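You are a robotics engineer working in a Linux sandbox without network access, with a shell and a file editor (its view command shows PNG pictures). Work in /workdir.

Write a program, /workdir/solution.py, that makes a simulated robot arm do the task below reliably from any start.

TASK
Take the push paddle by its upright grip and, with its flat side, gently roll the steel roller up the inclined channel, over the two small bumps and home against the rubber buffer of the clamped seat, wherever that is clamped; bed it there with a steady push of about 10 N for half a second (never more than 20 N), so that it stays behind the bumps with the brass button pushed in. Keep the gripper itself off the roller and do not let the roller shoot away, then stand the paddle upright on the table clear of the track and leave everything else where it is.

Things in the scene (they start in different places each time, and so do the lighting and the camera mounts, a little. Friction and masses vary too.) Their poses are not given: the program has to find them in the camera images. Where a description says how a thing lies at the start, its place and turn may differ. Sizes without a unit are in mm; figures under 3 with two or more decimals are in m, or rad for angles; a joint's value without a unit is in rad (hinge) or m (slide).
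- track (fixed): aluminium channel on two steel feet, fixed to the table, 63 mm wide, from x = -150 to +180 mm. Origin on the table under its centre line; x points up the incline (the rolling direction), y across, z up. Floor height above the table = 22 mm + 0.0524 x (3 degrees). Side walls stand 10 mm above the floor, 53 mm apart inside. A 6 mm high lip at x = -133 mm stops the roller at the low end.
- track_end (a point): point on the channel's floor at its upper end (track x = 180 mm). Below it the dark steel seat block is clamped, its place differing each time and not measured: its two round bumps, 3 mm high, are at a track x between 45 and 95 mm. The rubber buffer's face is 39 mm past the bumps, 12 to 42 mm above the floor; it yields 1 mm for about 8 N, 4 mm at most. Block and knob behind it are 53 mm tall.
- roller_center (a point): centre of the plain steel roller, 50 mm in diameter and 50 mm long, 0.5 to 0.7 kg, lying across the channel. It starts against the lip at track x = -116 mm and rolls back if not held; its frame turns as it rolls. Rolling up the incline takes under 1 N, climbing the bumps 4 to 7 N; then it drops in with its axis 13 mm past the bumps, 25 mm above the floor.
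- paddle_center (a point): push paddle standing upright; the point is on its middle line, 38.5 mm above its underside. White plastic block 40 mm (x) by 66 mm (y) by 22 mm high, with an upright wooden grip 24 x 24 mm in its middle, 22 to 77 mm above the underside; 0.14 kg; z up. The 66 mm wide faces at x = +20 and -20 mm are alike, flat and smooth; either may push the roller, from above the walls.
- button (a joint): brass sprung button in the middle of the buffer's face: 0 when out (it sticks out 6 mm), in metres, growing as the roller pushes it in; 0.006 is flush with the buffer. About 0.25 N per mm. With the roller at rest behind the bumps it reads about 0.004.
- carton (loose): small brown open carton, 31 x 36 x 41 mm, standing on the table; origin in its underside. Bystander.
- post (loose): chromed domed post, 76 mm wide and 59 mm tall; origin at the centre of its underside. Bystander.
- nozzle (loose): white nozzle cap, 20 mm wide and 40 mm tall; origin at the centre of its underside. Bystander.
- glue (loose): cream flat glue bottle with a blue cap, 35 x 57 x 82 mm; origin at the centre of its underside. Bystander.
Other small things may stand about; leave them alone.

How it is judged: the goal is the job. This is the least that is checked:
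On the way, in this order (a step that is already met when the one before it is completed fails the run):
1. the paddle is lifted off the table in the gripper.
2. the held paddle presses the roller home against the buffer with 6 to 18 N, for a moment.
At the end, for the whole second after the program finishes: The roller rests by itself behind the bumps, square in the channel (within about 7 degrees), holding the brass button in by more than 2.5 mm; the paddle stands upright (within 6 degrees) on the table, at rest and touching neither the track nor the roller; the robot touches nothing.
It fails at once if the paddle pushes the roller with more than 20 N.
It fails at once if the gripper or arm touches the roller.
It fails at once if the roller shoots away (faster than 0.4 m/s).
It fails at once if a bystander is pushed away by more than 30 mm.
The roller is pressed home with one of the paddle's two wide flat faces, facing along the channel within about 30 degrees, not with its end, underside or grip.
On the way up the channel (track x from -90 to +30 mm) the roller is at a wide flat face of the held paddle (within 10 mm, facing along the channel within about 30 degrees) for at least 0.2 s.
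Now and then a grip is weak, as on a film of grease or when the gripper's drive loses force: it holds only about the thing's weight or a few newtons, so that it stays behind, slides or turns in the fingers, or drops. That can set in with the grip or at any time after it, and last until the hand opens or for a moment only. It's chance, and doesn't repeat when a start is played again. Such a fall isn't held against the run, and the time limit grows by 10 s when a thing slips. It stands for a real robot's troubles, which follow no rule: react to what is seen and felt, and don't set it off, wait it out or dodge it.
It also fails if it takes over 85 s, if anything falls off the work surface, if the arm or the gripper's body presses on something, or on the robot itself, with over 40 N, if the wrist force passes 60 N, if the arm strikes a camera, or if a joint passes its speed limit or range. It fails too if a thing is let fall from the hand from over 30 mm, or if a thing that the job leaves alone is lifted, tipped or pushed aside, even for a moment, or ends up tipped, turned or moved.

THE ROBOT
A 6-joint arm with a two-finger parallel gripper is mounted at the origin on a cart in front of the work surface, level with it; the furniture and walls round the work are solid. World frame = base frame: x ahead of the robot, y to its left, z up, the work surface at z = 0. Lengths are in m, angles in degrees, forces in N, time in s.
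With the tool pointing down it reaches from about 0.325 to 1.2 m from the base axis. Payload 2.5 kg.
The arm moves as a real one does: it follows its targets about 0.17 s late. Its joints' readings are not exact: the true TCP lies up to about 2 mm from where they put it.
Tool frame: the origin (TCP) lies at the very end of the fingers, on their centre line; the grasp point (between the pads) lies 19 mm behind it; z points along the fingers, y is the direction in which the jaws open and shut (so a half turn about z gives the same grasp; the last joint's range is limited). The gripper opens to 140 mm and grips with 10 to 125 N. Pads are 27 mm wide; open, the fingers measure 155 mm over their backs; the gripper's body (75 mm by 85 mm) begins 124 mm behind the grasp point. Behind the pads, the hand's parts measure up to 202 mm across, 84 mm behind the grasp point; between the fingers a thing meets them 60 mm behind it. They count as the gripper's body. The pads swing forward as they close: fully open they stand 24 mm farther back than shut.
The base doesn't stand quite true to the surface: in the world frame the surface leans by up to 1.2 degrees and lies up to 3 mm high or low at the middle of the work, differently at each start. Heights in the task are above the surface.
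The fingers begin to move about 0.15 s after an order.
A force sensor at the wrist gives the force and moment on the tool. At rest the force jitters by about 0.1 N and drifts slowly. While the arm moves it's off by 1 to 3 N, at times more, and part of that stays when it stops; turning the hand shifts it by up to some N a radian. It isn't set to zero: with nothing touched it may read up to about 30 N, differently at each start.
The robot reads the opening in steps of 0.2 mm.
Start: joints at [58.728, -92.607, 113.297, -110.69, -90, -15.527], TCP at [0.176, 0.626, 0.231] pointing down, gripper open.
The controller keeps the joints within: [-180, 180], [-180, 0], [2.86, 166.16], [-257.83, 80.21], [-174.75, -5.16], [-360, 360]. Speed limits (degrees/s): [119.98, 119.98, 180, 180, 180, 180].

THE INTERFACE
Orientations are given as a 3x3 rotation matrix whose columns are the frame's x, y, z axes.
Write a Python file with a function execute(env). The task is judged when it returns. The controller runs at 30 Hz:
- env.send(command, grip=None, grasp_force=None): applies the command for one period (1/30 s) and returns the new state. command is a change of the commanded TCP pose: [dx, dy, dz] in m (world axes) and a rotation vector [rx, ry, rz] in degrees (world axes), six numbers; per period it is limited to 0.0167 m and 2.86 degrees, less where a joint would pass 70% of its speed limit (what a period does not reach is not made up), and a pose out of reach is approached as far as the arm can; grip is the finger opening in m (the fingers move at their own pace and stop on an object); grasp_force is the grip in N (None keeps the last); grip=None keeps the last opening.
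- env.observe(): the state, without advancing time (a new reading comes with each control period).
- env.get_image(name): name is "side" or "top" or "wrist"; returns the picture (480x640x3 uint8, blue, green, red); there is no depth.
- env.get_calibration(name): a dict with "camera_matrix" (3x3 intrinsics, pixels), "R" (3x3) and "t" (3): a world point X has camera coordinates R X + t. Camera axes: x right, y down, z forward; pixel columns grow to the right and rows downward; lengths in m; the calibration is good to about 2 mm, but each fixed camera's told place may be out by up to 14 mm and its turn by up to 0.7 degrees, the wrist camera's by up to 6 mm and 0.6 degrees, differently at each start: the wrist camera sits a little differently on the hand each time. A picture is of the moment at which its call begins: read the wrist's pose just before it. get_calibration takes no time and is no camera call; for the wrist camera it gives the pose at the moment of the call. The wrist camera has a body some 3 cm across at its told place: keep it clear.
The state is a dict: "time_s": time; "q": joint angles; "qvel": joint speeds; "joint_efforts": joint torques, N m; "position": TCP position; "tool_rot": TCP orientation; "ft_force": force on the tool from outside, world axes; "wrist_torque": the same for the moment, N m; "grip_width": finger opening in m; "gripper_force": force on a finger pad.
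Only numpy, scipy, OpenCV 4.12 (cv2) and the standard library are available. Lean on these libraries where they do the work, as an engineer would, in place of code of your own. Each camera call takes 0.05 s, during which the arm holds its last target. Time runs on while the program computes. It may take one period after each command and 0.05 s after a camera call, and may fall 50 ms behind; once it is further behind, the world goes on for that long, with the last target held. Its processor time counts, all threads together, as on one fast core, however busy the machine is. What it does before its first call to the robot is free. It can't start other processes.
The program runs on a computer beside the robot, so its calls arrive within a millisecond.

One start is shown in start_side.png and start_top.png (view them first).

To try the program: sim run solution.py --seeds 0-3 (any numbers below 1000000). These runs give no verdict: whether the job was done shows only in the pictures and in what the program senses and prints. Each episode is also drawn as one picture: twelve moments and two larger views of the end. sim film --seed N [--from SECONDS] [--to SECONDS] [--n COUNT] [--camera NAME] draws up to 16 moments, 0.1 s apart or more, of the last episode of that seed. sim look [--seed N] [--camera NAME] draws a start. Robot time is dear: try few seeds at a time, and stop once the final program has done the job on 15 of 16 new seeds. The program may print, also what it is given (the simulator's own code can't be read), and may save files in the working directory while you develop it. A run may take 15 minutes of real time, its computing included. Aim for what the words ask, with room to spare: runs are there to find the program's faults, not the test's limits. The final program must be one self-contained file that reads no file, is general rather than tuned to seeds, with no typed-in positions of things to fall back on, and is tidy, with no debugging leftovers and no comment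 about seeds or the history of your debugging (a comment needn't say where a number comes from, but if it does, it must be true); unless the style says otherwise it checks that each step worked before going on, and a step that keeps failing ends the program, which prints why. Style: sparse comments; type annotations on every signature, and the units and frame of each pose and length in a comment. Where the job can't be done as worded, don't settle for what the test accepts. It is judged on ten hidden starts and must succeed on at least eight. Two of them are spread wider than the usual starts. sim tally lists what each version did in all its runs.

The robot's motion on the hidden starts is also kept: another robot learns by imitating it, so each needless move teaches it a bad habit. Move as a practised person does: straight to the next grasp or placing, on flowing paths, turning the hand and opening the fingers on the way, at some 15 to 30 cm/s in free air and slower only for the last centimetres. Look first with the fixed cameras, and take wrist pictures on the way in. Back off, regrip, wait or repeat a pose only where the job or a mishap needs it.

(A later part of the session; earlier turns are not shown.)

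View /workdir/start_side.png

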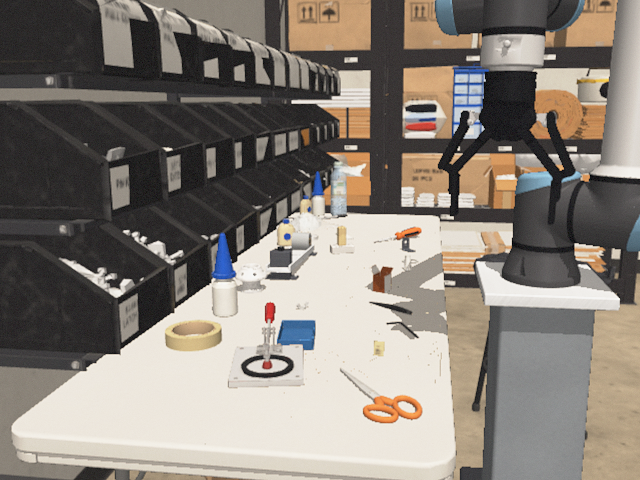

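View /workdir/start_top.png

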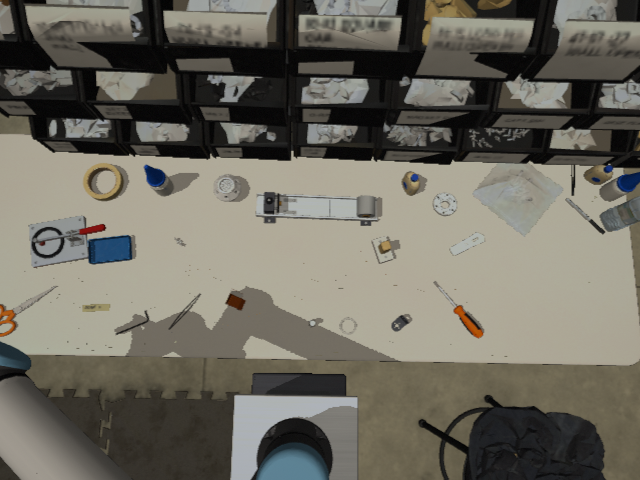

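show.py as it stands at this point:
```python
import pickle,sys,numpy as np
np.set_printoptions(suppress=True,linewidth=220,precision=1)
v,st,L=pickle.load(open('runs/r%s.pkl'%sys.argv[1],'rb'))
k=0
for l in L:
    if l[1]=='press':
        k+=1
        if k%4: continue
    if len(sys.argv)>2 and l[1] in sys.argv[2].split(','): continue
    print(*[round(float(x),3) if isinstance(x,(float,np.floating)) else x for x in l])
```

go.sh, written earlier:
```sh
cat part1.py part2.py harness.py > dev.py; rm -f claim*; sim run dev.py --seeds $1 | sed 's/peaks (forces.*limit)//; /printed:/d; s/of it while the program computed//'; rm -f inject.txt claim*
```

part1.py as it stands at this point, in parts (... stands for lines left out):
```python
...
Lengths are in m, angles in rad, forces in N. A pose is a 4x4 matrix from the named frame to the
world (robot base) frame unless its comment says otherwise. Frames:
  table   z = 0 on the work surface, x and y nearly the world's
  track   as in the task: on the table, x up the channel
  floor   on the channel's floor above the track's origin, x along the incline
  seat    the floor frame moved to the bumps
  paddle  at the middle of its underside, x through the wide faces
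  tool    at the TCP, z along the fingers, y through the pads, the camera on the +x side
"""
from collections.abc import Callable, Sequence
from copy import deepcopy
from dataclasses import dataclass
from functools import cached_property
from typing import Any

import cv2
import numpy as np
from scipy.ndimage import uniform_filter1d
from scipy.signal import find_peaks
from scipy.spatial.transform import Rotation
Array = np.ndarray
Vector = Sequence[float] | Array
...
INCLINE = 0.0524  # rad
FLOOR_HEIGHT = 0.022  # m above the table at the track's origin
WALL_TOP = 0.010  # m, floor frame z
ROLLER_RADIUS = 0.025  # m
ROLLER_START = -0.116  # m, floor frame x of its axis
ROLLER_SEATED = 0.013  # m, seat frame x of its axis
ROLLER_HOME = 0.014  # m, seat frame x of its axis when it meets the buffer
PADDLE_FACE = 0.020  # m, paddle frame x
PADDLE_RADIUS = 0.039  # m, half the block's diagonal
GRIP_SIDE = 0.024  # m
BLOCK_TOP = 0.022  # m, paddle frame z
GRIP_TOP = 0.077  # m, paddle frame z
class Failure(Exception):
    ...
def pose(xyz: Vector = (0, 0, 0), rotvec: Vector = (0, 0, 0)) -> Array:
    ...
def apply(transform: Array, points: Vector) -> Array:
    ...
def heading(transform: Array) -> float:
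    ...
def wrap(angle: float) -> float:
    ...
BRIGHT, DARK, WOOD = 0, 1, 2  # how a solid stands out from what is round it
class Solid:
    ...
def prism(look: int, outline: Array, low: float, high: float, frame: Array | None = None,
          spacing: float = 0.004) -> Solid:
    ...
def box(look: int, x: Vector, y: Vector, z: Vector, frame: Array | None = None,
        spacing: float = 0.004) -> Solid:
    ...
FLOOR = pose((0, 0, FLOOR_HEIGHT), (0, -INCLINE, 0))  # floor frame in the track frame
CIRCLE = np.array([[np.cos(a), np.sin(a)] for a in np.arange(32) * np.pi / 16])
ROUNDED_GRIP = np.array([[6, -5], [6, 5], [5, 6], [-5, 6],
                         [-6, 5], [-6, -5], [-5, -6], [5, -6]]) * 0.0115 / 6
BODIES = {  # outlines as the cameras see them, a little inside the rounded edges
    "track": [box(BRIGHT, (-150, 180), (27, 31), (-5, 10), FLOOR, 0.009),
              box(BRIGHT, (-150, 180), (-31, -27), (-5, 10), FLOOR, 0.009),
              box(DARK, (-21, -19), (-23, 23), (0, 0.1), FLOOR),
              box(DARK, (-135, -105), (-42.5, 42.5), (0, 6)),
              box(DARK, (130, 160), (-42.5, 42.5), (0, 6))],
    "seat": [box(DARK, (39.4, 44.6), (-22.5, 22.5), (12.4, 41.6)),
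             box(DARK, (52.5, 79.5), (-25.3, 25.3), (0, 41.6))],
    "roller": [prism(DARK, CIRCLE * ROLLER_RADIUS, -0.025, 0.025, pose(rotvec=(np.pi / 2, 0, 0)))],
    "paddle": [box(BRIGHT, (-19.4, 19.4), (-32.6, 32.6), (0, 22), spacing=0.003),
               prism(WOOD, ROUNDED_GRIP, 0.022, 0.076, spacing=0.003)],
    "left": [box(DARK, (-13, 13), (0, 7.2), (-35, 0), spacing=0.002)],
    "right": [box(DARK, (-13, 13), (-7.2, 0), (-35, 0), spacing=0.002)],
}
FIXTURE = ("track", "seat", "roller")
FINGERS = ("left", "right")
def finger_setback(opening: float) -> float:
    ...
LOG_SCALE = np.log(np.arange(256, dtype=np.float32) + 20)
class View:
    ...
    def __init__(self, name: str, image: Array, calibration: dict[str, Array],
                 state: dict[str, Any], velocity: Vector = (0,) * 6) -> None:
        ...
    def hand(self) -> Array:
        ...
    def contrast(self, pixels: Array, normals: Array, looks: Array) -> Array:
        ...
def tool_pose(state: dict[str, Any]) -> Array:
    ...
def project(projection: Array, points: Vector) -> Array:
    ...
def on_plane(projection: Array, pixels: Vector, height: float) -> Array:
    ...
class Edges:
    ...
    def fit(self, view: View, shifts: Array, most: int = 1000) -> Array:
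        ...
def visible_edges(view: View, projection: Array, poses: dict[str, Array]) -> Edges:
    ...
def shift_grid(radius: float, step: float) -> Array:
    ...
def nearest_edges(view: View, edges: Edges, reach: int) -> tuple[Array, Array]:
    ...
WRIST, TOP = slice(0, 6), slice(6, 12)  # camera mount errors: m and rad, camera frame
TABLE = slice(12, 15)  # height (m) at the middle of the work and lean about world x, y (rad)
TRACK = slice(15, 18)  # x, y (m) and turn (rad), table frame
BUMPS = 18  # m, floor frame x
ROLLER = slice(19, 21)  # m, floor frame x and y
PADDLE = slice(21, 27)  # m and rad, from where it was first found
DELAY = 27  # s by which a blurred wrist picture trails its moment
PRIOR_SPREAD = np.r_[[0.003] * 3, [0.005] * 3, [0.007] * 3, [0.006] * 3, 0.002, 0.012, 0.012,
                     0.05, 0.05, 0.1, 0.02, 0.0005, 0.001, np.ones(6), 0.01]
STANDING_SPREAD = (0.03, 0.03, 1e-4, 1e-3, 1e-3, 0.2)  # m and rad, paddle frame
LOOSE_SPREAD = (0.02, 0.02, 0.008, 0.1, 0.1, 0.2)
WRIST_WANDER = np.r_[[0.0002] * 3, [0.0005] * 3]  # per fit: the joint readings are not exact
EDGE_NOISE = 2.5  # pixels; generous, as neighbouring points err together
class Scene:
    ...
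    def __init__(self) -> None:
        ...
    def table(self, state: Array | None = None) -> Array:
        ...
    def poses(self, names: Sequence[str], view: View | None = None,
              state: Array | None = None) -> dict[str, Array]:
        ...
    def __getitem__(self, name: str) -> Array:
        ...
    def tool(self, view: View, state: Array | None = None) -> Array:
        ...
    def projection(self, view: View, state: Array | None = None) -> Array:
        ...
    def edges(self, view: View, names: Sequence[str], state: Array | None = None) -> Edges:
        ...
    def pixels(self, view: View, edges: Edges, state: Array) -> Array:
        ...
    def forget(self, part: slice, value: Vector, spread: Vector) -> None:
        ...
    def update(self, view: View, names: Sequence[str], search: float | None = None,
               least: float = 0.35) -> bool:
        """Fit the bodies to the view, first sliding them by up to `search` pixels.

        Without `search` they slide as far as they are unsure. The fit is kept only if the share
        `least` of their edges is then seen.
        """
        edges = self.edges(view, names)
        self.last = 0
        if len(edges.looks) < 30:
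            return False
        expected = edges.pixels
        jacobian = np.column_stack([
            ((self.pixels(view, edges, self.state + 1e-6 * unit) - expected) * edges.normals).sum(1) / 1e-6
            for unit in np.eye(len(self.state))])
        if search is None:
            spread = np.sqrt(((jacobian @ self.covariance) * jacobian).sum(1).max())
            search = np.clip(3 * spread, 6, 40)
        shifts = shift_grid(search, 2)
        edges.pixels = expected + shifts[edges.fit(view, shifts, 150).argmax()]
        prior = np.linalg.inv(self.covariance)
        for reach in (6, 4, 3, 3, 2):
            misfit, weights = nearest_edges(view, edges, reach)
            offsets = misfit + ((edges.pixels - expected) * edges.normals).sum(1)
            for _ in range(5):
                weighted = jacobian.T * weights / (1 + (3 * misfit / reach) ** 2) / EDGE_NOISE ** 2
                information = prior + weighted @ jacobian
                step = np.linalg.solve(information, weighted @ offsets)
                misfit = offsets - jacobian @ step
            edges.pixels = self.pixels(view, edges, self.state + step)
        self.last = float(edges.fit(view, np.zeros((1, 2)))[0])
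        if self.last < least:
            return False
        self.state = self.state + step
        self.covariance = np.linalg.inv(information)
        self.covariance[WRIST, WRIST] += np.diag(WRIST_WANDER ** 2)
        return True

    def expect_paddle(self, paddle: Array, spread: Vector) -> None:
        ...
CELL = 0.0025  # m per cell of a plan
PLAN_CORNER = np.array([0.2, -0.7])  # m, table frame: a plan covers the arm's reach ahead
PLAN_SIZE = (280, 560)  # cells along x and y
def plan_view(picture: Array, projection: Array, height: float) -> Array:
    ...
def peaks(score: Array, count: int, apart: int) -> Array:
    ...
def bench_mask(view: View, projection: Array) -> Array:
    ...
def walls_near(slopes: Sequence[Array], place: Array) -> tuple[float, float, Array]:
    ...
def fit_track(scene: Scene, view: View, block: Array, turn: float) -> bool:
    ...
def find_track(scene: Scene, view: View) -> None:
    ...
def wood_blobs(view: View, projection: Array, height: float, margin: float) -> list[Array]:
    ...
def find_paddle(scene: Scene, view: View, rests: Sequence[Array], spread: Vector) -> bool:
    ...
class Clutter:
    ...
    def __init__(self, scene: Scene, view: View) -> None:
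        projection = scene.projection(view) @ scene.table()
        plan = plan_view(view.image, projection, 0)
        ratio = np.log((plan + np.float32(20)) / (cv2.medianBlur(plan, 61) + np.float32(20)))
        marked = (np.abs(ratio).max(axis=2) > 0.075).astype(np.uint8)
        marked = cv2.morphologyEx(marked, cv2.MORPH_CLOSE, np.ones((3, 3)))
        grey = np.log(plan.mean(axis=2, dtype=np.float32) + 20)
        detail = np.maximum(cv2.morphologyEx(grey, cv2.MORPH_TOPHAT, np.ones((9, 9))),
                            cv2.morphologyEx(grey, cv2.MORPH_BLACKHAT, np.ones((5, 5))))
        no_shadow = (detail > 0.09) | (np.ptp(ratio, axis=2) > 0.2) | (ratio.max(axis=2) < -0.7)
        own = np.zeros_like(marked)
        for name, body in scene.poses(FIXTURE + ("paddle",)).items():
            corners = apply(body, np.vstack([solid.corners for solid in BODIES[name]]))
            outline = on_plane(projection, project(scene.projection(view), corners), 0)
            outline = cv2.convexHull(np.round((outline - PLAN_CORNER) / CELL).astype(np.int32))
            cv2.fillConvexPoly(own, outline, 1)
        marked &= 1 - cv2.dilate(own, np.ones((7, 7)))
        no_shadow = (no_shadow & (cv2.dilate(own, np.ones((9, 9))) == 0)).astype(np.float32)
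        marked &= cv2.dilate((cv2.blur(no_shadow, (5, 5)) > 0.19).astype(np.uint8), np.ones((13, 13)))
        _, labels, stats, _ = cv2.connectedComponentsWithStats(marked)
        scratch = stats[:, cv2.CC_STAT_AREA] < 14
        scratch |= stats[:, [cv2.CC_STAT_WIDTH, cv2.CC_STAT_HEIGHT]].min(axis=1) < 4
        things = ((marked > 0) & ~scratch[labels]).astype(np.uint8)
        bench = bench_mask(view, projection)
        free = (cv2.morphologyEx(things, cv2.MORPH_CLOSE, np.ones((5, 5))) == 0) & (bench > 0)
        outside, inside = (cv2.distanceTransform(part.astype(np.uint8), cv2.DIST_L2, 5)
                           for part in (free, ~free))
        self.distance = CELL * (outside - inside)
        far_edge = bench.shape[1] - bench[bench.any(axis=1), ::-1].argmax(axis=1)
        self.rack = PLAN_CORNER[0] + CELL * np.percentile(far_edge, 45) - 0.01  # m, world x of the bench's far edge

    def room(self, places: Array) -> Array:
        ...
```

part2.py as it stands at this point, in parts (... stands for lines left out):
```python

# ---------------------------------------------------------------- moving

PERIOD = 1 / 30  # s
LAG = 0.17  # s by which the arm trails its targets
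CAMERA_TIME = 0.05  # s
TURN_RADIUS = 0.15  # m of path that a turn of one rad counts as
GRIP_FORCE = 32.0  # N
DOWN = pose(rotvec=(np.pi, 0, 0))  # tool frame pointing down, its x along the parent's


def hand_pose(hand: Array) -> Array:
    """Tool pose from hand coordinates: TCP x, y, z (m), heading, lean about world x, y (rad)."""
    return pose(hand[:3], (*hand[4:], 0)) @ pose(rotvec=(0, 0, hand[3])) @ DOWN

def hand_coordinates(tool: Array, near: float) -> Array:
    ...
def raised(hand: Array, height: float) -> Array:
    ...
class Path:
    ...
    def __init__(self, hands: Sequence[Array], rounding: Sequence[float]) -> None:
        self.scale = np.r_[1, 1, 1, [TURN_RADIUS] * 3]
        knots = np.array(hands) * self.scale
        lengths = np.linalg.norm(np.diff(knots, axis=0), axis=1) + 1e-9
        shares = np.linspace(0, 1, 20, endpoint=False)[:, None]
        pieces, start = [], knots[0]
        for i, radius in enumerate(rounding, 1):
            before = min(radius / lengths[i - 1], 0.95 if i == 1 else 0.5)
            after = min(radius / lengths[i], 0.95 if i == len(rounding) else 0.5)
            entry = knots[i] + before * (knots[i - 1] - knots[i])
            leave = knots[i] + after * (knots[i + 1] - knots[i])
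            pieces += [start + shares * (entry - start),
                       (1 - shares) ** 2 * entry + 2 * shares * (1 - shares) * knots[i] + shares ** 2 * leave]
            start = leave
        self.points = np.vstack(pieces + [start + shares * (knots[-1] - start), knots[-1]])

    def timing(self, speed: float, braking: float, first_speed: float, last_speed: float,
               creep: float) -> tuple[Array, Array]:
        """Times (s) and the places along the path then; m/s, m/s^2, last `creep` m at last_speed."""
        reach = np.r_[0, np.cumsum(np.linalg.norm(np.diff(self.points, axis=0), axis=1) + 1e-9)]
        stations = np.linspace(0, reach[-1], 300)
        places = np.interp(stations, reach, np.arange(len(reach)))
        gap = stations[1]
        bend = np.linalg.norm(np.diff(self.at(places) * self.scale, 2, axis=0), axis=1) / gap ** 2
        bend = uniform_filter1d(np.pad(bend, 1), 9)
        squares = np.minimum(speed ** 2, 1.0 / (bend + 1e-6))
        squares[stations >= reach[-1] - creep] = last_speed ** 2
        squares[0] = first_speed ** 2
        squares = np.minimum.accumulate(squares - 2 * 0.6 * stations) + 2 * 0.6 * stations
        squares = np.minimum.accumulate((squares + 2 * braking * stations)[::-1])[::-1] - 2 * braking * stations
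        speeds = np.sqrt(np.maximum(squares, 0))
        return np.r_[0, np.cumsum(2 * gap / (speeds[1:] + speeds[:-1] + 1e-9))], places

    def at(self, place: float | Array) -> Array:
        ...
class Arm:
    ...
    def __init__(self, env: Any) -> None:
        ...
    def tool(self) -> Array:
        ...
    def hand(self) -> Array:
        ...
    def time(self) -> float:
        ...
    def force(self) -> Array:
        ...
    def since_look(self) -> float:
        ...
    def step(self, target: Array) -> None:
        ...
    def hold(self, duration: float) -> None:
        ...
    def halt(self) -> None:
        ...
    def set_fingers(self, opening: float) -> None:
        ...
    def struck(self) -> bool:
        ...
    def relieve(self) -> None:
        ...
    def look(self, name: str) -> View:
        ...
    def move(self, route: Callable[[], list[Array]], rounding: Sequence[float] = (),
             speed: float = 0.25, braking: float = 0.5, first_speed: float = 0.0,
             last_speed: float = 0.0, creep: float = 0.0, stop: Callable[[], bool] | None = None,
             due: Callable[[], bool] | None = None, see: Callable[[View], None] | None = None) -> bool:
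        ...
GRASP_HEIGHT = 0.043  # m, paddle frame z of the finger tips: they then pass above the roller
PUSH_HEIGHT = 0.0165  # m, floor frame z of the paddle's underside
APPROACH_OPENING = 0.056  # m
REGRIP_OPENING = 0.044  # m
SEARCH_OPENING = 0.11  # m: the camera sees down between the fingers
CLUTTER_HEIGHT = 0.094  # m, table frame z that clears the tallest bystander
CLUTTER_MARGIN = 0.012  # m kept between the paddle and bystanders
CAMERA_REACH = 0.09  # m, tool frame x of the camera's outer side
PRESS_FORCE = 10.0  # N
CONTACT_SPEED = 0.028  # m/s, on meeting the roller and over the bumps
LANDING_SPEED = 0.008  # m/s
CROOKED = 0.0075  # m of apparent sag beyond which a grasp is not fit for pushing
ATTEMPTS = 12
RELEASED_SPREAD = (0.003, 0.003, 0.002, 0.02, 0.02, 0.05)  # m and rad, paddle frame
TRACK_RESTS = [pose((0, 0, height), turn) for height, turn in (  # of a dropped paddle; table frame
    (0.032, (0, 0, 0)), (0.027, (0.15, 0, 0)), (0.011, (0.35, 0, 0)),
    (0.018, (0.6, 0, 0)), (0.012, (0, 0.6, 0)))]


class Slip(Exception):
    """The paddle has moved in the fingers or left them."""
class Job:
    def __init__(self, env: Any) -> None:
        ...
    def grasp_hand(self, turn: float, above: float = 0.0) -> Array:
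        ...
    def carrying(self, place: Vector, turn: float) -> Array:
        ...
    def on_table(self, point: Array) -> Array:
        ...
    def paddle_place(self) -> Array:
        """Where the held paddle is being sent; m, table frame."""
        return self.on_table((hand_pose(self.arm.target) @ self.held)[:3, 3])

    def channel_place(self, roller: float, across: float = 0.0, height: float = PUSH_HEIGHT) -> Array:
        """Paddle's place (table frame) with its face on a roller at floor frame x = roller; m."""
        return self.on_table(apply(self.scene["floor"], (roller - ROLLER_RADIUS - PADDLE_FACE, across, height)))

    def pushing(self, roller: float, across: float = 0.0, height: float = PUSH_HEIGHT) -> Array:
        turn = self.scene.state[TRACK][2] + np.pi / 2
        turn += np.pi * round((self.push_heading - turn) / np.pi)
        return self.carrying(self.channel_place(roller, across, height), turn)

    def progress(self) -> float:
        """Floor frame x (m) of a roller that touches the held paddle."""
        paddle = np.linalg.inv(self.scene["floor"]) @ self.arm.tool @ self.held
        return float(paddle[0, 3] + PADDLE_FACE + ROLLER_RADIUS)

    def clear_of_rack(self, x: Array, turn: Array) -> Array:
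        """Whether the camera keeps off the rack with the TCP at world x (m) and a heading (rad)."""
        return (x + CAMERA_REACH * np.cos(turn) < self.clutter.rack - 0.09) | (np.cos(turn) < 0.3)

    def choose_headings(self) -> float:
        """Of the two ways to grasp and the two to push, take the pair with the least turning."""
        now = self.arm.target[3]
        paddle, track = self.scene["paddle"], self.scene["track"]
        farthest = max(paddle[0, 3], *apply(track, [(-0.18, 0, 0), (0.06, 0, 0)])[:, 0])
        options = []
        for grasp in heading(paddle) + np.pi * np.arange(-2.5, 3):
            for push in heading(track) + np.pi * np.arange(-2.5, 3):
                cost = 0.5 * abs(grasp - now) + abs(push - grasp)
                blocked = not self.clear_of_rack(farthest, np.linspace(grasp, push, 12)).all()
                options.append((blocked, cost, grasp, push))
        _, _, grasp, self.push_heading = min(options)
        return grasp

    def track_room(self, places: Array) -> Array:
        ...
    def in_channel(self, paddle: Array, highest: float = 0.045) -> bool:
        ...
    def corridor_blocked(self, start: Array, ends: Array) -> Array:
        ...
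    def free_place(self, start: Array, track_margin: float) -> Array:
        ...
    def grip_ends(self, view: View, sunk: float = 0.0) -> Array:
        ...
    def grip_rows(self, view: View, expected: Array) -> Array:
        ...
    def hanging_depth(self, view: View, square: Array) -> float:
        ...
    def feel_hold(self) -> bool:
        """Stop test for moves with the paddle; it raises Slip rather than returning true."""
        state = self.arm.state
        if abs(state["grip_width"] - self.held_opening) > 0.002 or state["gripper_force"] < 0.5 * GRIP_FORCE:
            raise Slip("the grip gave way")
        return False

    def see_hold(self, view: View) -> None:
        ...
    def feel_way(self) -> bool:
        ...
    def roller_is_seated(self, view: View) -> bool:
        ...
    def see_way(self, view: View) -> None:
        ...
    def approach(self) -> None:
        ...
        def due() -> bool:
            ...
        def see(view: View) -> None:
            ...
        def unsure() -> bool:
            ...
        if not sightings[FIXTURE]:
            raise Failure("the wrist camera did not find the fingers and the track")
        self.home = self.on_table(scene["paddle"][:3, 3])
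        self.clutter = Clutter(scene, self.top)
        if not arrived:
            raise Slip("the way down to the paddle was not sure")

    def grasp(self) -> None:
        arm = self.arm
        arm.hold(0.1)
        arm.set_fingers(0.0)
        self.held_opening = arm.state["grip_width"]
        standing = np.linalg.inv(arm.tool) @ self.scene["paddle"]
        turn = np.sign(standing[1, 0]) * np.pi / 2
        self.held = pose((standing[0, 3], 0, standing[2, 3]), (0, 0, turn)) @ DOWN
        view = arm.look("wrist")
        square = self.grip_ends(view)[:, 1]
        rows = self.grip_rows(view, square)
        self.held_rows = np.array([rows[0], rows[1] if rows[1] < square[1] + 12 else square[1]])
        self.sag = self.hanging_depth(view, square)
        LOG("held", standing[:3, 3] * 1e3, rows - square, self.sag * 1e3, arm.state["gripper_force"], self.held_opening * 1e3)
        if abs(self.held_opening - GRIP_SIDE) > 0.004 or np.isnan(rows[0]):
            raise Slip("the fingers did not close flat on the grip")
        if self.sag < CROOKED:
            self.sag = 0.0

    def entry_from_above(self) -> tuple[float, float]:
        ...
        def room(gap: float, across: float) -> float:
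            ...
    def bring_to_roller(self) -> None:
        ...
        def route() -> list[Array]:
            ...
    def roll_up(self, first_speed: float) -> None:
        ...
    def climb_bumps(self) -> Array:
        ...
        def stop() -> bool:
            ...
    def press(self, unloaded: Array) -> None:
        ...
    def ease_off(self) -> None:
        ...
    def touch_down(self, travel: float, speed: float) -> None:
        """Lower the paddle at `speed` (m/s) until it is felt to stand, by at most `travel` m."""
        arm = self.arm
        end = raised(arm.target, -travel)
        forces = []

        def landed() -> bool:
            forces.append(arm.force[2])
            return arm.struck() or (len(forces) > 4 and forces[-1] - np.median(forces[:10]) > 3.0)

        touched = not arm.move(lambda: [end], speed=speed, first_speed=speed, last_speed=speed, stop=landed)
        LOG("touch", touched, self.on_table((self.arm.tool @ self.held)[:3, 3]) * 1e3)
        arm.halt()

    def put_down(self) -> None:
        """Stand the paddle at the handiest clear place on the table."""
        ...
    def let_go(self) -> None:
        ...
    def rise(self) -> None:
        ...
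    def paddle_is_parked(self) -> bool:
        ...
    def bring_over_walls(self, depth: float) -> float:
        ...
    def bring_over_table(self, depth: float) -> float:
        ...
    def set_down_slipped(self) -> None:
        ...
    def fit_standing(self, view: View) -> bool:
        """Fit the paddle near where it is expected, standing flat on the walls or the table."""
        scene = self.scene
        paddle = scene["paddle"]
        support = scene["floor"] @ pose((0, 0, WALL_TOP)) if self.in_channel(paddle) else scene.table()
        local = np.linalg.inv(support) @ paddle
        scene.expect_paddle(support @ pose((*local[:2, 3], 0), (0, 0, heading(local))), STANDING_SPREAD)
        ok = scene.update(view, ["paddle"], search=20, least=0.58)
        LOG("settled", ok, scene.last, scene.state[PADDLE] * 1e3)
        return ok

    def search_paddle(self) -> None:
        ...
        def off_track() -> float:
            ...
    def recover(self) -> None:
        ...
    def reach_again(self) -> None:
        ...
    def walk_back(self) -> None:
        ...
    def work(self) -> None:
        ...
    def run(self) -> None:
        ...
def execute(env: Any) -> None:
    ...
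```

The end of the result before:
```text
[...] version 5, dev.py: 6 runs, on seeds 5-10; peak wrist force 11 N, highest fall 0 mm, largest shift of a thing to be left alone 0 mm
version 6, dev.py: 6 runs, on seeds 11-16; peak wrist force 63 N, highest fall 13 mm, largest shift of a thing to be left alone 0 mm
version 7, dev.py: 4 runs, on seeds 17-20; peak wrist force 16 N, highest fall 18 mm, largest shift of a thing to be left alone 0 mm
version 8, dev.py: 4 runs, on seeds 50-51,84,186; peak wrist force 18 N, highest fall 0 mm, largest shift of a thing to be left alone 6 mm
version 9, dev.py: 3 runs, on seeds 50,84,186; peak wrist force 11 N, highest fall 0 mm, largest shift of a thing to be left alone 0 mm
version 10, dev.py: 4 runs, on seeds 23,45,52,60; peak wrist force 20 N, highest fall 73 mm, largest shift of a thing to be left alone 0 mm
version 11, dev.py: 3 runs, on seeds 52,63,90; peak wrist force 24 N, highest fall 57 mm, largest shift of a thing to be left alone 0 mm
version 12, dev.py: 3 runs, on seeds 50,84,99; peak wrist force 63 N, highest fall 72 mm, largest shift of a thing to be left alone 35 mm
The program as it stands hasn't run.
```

```bash
cd /workdir && printf "('held',0.9,0.5,False)\n('held',0.9,0.5,False)\n('held',0.9,0.5,False)\n" > inject.txt && bash go.sh 52,400,401; for n in 36 37 38; do echo == $n; python3 show.py $n press,update,change,way; done; sim tally | tail -2
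```

```text
seed 52: ran (12.53 s, 0.88 s )
  : {'wrist_N': 3.55, 'joint_speed': 0.3}
    inject ('held', 0.9, 0.5, False)
    At 6.3 s the grip gave way; taking hold afresh.
    Gave up: the paddle is not to be found standing; it may have toppled.
    run 37
seed 400: ran (12.81 s, 0.66 s )
  : {'wrist_N': 4.54, 'joint_speed': 0.3}
    inject ('held', 0.9, 0.5, False)
    At 6.7 s the grip gave way; taking hold afresh.
    Gave up: the paddle is not to be found standing; it may have toppled.
    run 36
seed 401: ran (20.6 s, 0.22 s )
  : {'wrist_N': 18.77, 'joint_speed': 0.36}
    inject ('held', 0.9, 0.5, False)
    At 6.3 s the grip gave way; taking hold afresh.
    Bedded the roller with 10.4 N, +0.8 mm from where the buffer was seen.
    The roller is seated and the paddle stands clear of the track.
    run 38
seed 52 drawn, picture: /workdir/pics/film_43_52.png
seed 400 drawn, picture: /workdir/pics/film_43_400.png
seed 401 drawn, picture: /workdir/pics/film_43_401.png
3 run
== 36
5.625 held [ 0.3  0.1 43.3] [ 2.1 -2. ] 4.113 32.249 23.129
5.625 carry 0.006 0.094 0.0
6.525 INJECT ('held', 0.9, 0.5, False)
7.125 slipped 34.0 [ 548.1 -272.    94. ] -0.267 0.0 0.025
9.292 settled False 0.019 [0. 0. 0. 0. 0. 0.]
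== 37
5.142 held [ 0.1 -0.1 43.2] [ 2.3 -2.1] 4.433 32.079 23.129
5.142 carry -0.004 0.094 0.0
6.075 INJECT ('held', 0.9, 0.5, False)
6.708 slipped 34.0 [ 482.4 -188.5   94. ] -0.283 0.0 0.025
8.742 settled False 0.105 [0. 0. 0. 0. 0. 0.]
== 38
5.15 held [ 0.1 -0.1 43.2] [ 3.7 -0.3] 2.648 31.593 23.129
5.15 carry 0.038 0.034 0.0
6.083 INJECT ('held', 0.9, 0.5, False)
6.717 slipped 35.961 [ 499.7 -179.2   34.1] -0.2 0.107 0.025
6.95 touch True [ 500.2 -179.5   34.1]
7.367 settled True 0.862 [ 0.4  0.8 -0.  -0.  -0.   9.2]
8.783 held [ 0.3  0.  43.2] [ 2.1 -1.7] 3.692 31.92 23.129
8.783 carry 0.038 0.034 0.0
15.85 seated 0.123 -2.126
15.85 place [618.4  90.5   0. ] 0.045
17.95 touch True [618.4  90.4  -0.5]
19.3 final 0.924 [ 0.1 -0.1 -0.8  1.8 -3.9 -4.6]
version 13, dev.py: 3 runs, on seeds 52,400-401; peak wrist force 19 N, highest fall 72 mm, largest shift of a thing to be left alone 0 mm
The program as it stands hasn't run.
```

View /workdir/pics/film_43_52.png

View /workdir/pics/film_43_400.png

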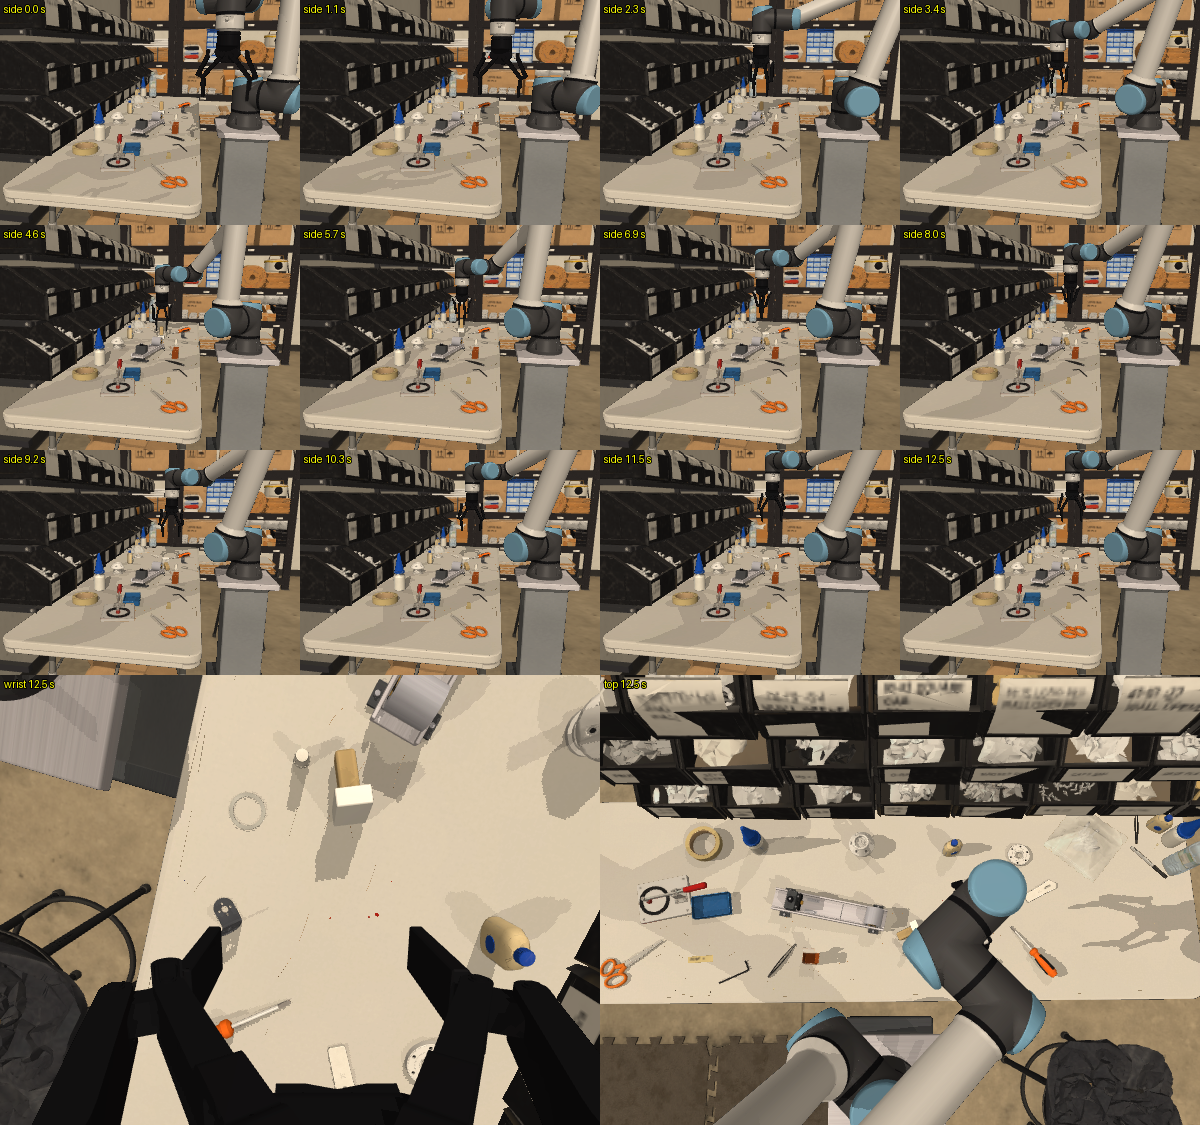

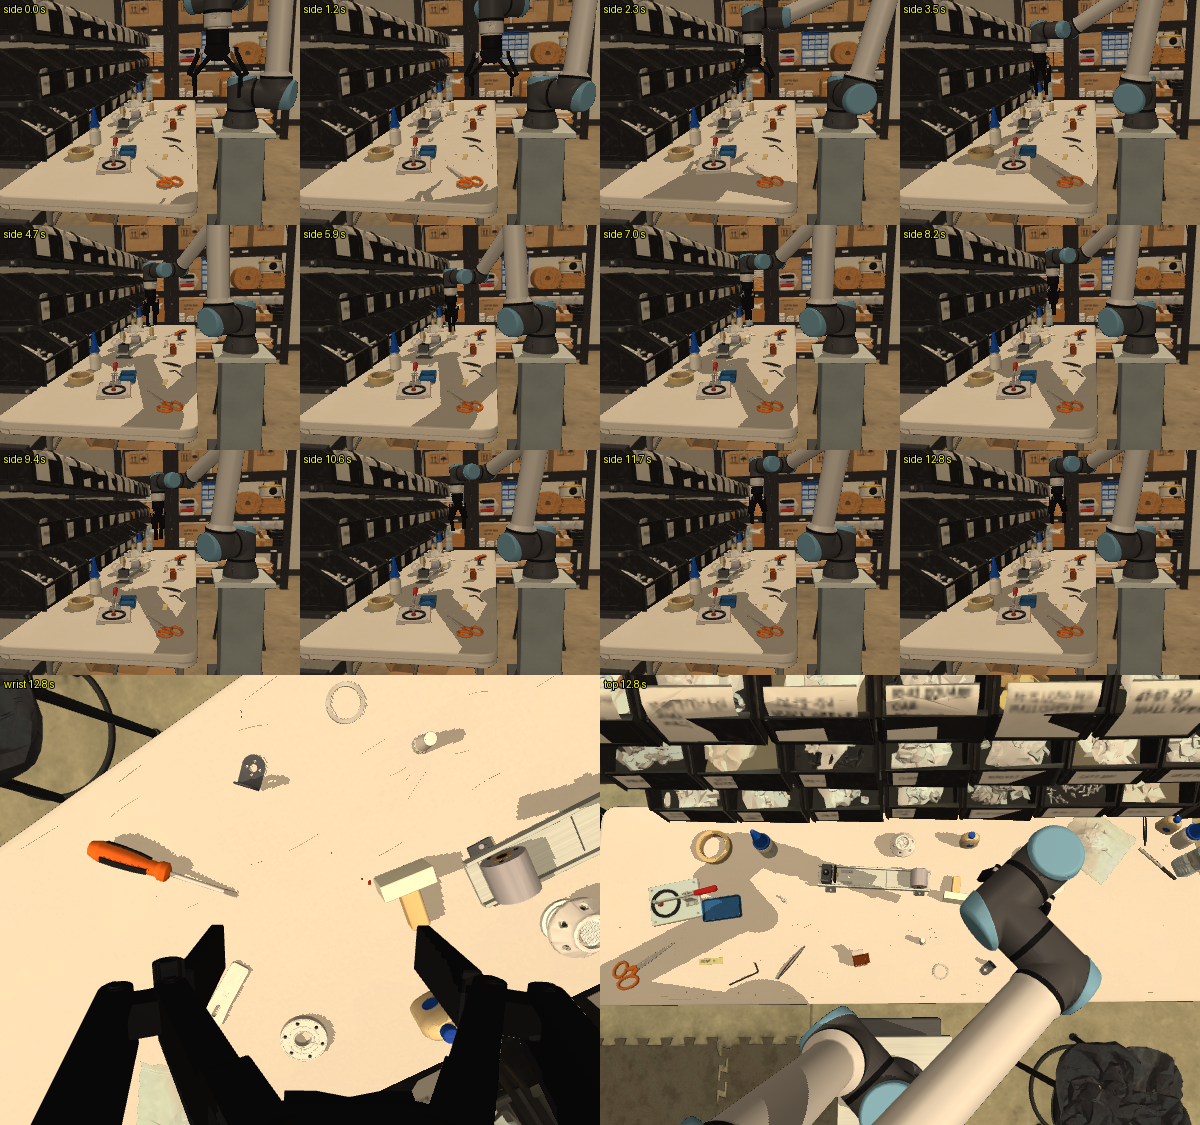

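```bash
cd /workdir && cat t_tight.py; cat t_cl.py | head -40
```

```text
import part1 as S,pickle,cv2,numpy as np,dbg
d=pickle.load(open('data/p0.pkl','rb'));R=[];X=[]
for i in range(200):
    v=S.View('top',cv2.imread('data/top%d.png'%i),d['top'][1],d['s']);sc=S.Scene()
    try:S.find_track(sc,v)
    except S.Failure: print(i,'notrack');continue
    a=sc.last;ok=S.find_paddle(sc,v,[np.eye(4)],S.STANDING_SPREAD)
    if a<.63 or sc.last<.68: print(i,a,ok,sc.last)
    C=S.Clutter(sc,v);T=sc['track'];X.append([*sc.state[15:19],*sc['paddle'][:2,3],C.rack])
    g=np.mgrid[-190:-150:3,-33:34:3].reshape(2,-1).T/1e3
    room=C.room(S.apply(T,np.c_[g,0*g[:,0]])).min()
    M=np.c_[-T[:3,0]/1000,-T[:3,1]/1000*-1,S.apply(T,(-.05,-.1,.0))];H=sc.projection(v)@np.vstack([M,[0,0,1]])
    im=cv2.warpPerspective(v.image,H,(240,200),flags=cv2.INTER_CUBIC|cv2.WARP_INVERSE_MAP);cv2.rectangle(im,(99,67),(139,133),(0,0,255));cv2.putText(im,'%d %d'%(i,room*1e3),(2,14),0,.5,(0,255,255))
    R.append((room,i,im))
cv2.imwrite("a.png",dbg.grid([r[2][50:160,:130].copy() for r in R],15));print(np.percentile(X,[0,5,50,95,100],axis=0).round(3))
import part1 as S,pickle,cv2,numpy as np,dbg
d=pickle.load(open('data/p0.pkl','rb'));ims=[]
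for i in range(200):
    v=S.View('top',cv2.imread('data/top%d.png'%i),d['top'][1],d['s']);sc=S.Scene();S.find_track(sc,v);S.find_paddle(sc,v,[np.eye(4)],S.STANDING_SPREAD)
    C=S.Clutter(sc,v);im=S.plan_view(v.image,sc.projection(v)@sc.table(),0);sh=np.mean(np.abs(np.log((im[150:420,40:230,1]+20.)/(np.median(im[150:420,40:230,1])+20)))>.1)
    cs,_=cv2.findContours((C.distance<=0).astype(np.uint8),cv2.RETR_LIST,cv2.CHAIN_APPROX_NONE);cv2.drawContours(im,cs,-1,(0,0,255),1)
    ims.append((sh,cv2.putText(cv2.rotate(im[140:410,30:250],cv2.ROTATE_90_COUNTERCLOCKWISE)[:,::-1].copy(),str(i),(2,12),0,.4,(0,255,255))))
ims.sort(key=lambda x:-x[0]);ims=[m for _,m in ims]
cv2.imwrite('m0.png',dbg.grid([m[110:,40:230] for m in ims[56:144]+ims[11:13]],10))
```

```bash
cd /workdir && cat part1.py part2.py > full.py && cat > t_hi.py <<'E'
import full as S,pickle,cv2,numpy as np
d=pickle.load(open('data/p0.pkl','rb'));out=[]
for i in range(200):
    v=S.View('top',cv2.imread('data/top%d.png'%i),d['top'][1],d['s']);sc=S.Scene();S.find_track(sc,v);S.find_paddle(sc,v,[np.eye(4)],S.STANDING_SPREAD)
    j=S.Job.__new__(S.Job);j.scene=sc;j.clutter=S.Clutter(sc,v)
    st=j.on_table(sc['paddle'][:3,3]);e=j.channel_place(S.ROLLER_START-.038)
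    tr=j.track_room(np.linspace(st,e,30)).min()<S.PADDLE_RADIUS+.002
    room=j.clutter.room(np.linspace(st,e,30))
    # best one-waypoint detour
    mid=(st+e)/2;g=np.c_[mid[:2]+S.shift_grid(.08,.01)];g=np.c_[g,0*g[:,0]]
    P=np.concatenate([np.linspace(st,g,15),np.linspace(g,e,15)])
    ok=(j.clutter.room(P).min(0)>=min(.051,room[0]))&(j.track_room(P).min(0)>.041)
    out.append((tr,room.min()<.051,room[0]<.051,room[-1]<.051,ok.any(),room[0],room[-1],np.linalg.norm((st-e)[:2])))
o=np.array(out,float);hi=(o[:,0]+o[:,1])>0
print('high',hi.mean(),'track',o[:,0].mean(),'clutter',o[:,1].mean(),'start',o[:,2].mean(),'end',o[:,3].mean(),'detour ok among high',o[hi,4].mean())
print(np.sort(o[:,5])[:30].round(3));print(np.sort(o[:,6])[:70].round(3));print(np.percentile(o[:,7],[0,50,100]))
E
python3 t_hi.py
```

```text
high 0.355 track 0.08 clutter 0.3 start 0.195 end 0.17 detour ok among high 0.4788732394366197
[0.029 0.029 0.03  0.03  0.031 0.031 0.031 0.032 0.032 0.032 0.032 0.032
 0.032 0.034 0.034 0.035 0.036 0.037 0.037 0.037 0.039 0.041 0.042 0.042
 0.043 0.043 0.043 0.044 0.044 0.044]
[-0.018 -0.009 -0.007 -0.005 -0.005  0.002  0.007  0.013  0.016  0.018
  0.018  0.02   0.02   0.022  0.027  0.027  0.027  0.027  0.028  0.032
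  0.033  0.035  0.035  0.04   0.04   0.042  0.043  0.044  0.044  0.045
  0.045  0.046  0.046  0.049  0.051  0.052  0.053  0.054  0.055  0.055
  0.055  0.056  0.057  0.057  0.058  0.058  0.058  0.059  0.061  0.061
  0.061  0.062  0.062  0.063  0.063  0.063  0.065  0.07   0.072  0.073
  0.073  0.075  0.075  0.075  0.075  0.075  0.076  0.077  0.078  0.078]
[0.02241792 0.1691912  0.36991415]
```

```bash
cd /workdir && cat > build.py <<'E'
import re
s=open('part1.py').read()+open('part2.py').read()
s=re.sub(r'(?m)^ *LOG\(.*\n','',s)
def rep(a,b):
    global s
    assert s.count(a)==1,a
    s=s.replace(a,b)
rep("from copy import deepcopy\n","")
rep("        self.last = 0\n","")
rep("""        self.last = float(edges.fit(view, np.zeros((1, 2)))[0])
        if self.last < least:""","""        if edges.fit(view, np.zeros((1, 2)))[0] < least:""")
rep("touched = not arm.move(lambda: [end], speed=speed, first","arm.move(lambda: [end], speed=speed, first")
rep("""        ok = scene.update(view, ["paddle"], search=20, least=0.58)
        return ok
""","""        return scene.update(view, ["paddle"], search=20, least=0.58)
""")
open('solution.py','w').write(s)
E
python3 build.py; python3 -m pyflakes solution.py; awk 'length>108{print FILENAME": "FNR": "$0}' solution.py; python3 - <<'E'
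import ast,re
s=open('/workdir/solution.py').read();t=ast.parse(s)
for n in ast.walk(t):
    if isinstance(n,ast.FunctionDef):
        if n.returns is None or any(a.annotation is None and a.arg!='self' for a in n.args.args): print('ann',n.name)
        if len(re.findall(r'\b'+n.name+r'\b',s))<2: print('unused fn',n.name)
        names=[x for x in ast.walk(n) if isinstance(x,ast.Name)]
        for x in {x.id for x in names if isinstance(x.ctx,ast.Store)}-{x.id for x in names if isinstance(x.ctx,ast.Load)}-{'_'}: print('unused var',n.name,x)
for w in set(re.findall(r'\b[A-Z][A-Z_]{2,}\b',s)):
    if len(re.findall(r'\b'+w+r'\b',s))<2 and re.search(r'(?m)^'+w,s): print('const',w)
for w in set(re.findall(r'self\.(\w+) =',s)):
    if len(re.findall(r'\.'+w+r'\b',s))<2: print('attr',w)
E
```

```text
solution.py: 163:         blue, red = (cv2.GaussianBlur(cv2.LUT(colour, LOG_SCALE), (5, 5), 0.7) for colour in cv2.split(image)[::2])
solution.py: 188:                 inner, outer = (cv2.remap(channel, side, None, cv2.INTER_LINEAR, borderMode=cv2.BORDER_REPLICATE)
solution.py: 582:         self.rack = PLAN_CORNER[0] + CELL * np.percentile(far_edge, 45) - 0.01  # m, world x of the bench's far edge
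solution.py: 634:                        (1 - shares) ** 2 * entry + 2 * shares * (1 - shares) * knots[i] + shares ** 2 * leave]
solution.py: 651:         squares = np.minimum.accumulate((squares + 2 * braking * stations)[::-1])[::-1] - 2 * braking * stations
solution.py: 841:         return self.on_table(apply(self.scene["floor"], (roller - ROLLER_RADIUS - PADDLE_FACE, across, height)))
solution.py: 938:         if abs(state["grip_width"] - self.held_opening) > 0.002 or state["gripper_force"] < 0.5 * GRIP_FORCE:
solution.py: 986:             if not sightings[FIXTURE] and (middle - here[:2]) @ onward > (0.15 if sightings[FINGERS] else 0.27):
solution.py: 988:             overdue = not sightings[("paddle",)] and np.linalg.norm(here[:2] - scene["paddle"][:2, 3]) < 0.05
solution.py: 1042:         return gap, max(np.linspace(-0.018, 0.018, 7), key=lambda across: room(gap, across) - 0.1 * abs(across))
solution.py: 1111:         print(f"Bedded the roller with {push:.1f} N, {1000 * beyond:+.1f} mm from where the buffer was seen.")
unused fn execute
unused fn __getitem__
```

```bash
cd /workdir && python3 - <<'E'
def edit(f,pairs):
    s=open(f).read()
    for a,b in pairs:
        assert s.count(a)==1,a
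        s=s.replace(a,b)
    open(f,'w').write(s)
edit('part1.py',[
("""(5, 5), 0.7) for colour in cv2.split(image)[::2])""","""(5, 5), 0.7)
                     for colour in cv2.split(image)[::2])"""),
("""                inner, outer = (cv2.remap(channel, side, None, cv2.INTER_LINEAR, borderMode=cv2.BORDER_REPLICATE)
                                for side in (places - across, places + across))""",
"""                inner, outer = (
                    cv2.remap(channel, side, None, cv2.INTER_LINEAR, borderMode=cv2.BORDER_REPLICATE)
                    for side in (places - across, places + across))"""),
("""        self.rack = PLAN_CORNER[0] + CELL * np.percentile(far_edge, 45) - 0.01  # m, world x of the bench's far edge
""","""        # m, world x of the bench's far edge, where the rack of bins begins
        self.rack = PLAN_CORNER[0] + CELL * np.percentile(far_edge, 45) - 0.01
"""),
("self.distance = CELL * (outside - inside)\n","self.distance = CELL * (outside - inside)  # m, as a plan\n"),
("  tool    at the TCP, z along the fingers, y through the pads, the camera on the +x side\n",
 "  tool    at the TCP, z along the fingers, y through the pads, the camera on the +x side\n"
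 "Hand coordinates are the TCP's world x, y, z, the tool's heading and its lean about world x and y.\n"),
])
edit('part2.py',[
("""            pieces += [start + shares * (entry - start),
                       (1 - shares) ** 2 * entry + 2 * shares * (1 - shares) * knots[i] + shares ** 2 * leave]
""","""            corner = (1 - shares) ** 2 * entry + 2 * shares * (1 - shares) * knots[i] + shares ** 2 * leave
            pieces += [start + shares * (entry - start), corner]
"""),
("""        squares = np.minimum(speed ** 2, 1.0 / (bend + 1e-6))""","""        squares = np.minimum(speed ** 2, CORNERING / (bend + 1e-6))"""),
("""        squares = np.minimum.accumulate(squares - 2 * 0.6 * stations) + 2 * 0.6 * stations
        squares = np.minimum.accumulate((squares + 2 * braking * stations)[::-1])[::-1] - 2 * braking * stations
""","""        gained, shed = 2 * ACCELERATION * stations, 2 * braking * stations
        squares = np.minimum.accumulate(squares - gained) + gained
        squares = np.minimum.accumulate((squares + shed)[::-1])[::-1] - shed
"""),
("GRIP_FORCE = 32.0  # N\n","ACCELERATION = 0.6  # m/s^2 along a path\nCORNERING = 1.0  # m/s^2 across it\nGRIP_FORCE = 32.0  # N\n"),
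("""        return self.on_table(apply(self.scene["floor"], (roller - ROLLER_RADIUS - PADDLE_FACE, across, height)))""",
"""        along = roller - ROLLER_RADIUS - PADDLE_FACE
        return self.on_table(apply(self.scene["floor"], (along, across, height)))"""),
("""        state = self.arm.state
        if abs(state["grip_width"] - self.held_opening) > 0.002 or state["gripper_force"] < 0.5 * GRIP_FORCE:""",
"""        opening, squeeze = self.arm.state["grip_width"], self.arm.state["gripper_force"]
        if abs(opening - self.held_opening) > 0.002 or squeeze < 0.5 * GRIP_FORCE:"""),
("""            if not sightings[FIXTURE] and (middle - here[:2]) @ onward > (0.15 if sightings[FINGERS] else 0.27):
                return False
            overdue = not sightings[("paddle",)] and np.linalg.norm(here[:2] - scene["paddle"][:2, 3]) < 0.05
""","""            to_track = (middle - here[:2]) @ onward
            if not sightings[FIXTURE] and to_track > (0.15 if sightings[FINGERS] else 0.27):
                return False
            to_paddle = np.linalg.norm(here[:2] - scene["paddle"][:2, 3])
            overdue = not sightings[("paddle",)] and to_paddle < 0.05
"""),
("""        return gap, max(np.linspace(-0.018, 0.018, 7), key=lambda across: room(gap, across) - 0.1 * abs(across))""",
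"""        offsets = np.linspace(-0.018, 0.018, 7)
        return gap, max(offsets, key=lambda across: room(gap, across) - 0.1 * abs(across))"""),
("""print(f"Bedded the roller with {push:.1f} N, {1000 * beyond:+.1f} mm from where the buffer was seen.")""",
"""print(f"Bedded the roller with {push:.1f} N, {1000 * beyond:+.1f} mm from the buffer as seen.")"""),
("""    def pushing(self, roller: float, across: float = 0.0, height: float = PUSH_HEIGHT) -> Array:
""","""    def pushing(self, roller: float, across: float = 0.0, height: float = PUSH_HEIGHT) -> Array:
        \"\"\"Hand that holds the paddle there, square to the channel; m, floor frame.\"\"\"
"""),
("""    def grasp(self) -> None:
""","""    def grasp(self) -> None:
        \"\"\"Close on the grip, and see and feel how the paddle sits in the fingers.\"\"\"
"""),
("""    def choose_headings(self) -> float:
        \"\"\"Of the two ways to grasp and the two to push, take the pair with the least turning.\"\"\"""",
"""    def choose_headings(self) -> float:
        \"\"\"Pick the ways to grasp and to push that need the least turning; the grasp's heading, rad.\"\"\""""),
("# of a dropped paddle; table frame","# if dropped: m, rad, table frame"),
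])
E
python3 build.py; python3 -m pyflakes solution.py; awk 'length>108' solution.py; python3 -c "
import solution as S,numpy as np
h=np.array([.5,0,.2,1,0,0]);t,p=S.Path([h,h],()).timing(.25,.5,0,0,0);print(t[-1])"
sim run solution.py --seeds 300-303
```

```text
0.0003829627708835563
seed 300: ran (17.49 s, 0.28 s of it while the program computed)
  peaks (forces smoothed over 0.04 s; joint_speed as a share of its limit): {'wrist_N': 11.84, 'joint_speed': 0.33}
  printed:
    Bedded the roller with 10.2 N, +0.6 mm from the buffer as seen.
    The roller is seated and the paddle stands clear of the track.
seed 301: ran (19.16 s, 0.23 s of it while the program computed)
  peaks (forces smoothed over 0.04 s; joint_speed as a share of its limit): {'wrist_N': 10.54, 'joint_speed': 0.35}
  printed:
    Bedded the roller with 10.1 N, +1.3 mm from the buffer as seen.
    The roller is seated and the paddle stands clear of the track.
seed 302: ran (17.39 s, 0.24 s of it while the program computed)
  peaks (forces smoothed over 0.04 s; joint_speed as a share of its limit): {'wrist_N': 10.41, 'joint_speed': 0.32}
  printed:
    Bedded the roller with 10.3 N, +0.9 mm from the buffer as seen.
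    The roller is seated and the paddle stands clear of the track.
seed 303: ran (17.92 s, 0.19 s of it while the program computed)
  peaks (forces smoothed over 0.04 s; joint_speed as a share of its limit): {'wrist_N': 11.51, 'joint_speed': 0.3}
  printed:
    Bedded the roller with 10.2 N, +0.9 mm from the buffer as seen.
    The roller is seated and the paddle stands clear of the track.
seed 300 drawn, picture: /workdir/pics/film_47_300.png
seed 301 drawn, picture: /workdir/pics/film_47_301.png
seed 302 drawn, picture: /workdir/pics/film_47_302.png
seed 303 drawn, picture: /workdir/pics/film_47_303.png
4 run
```

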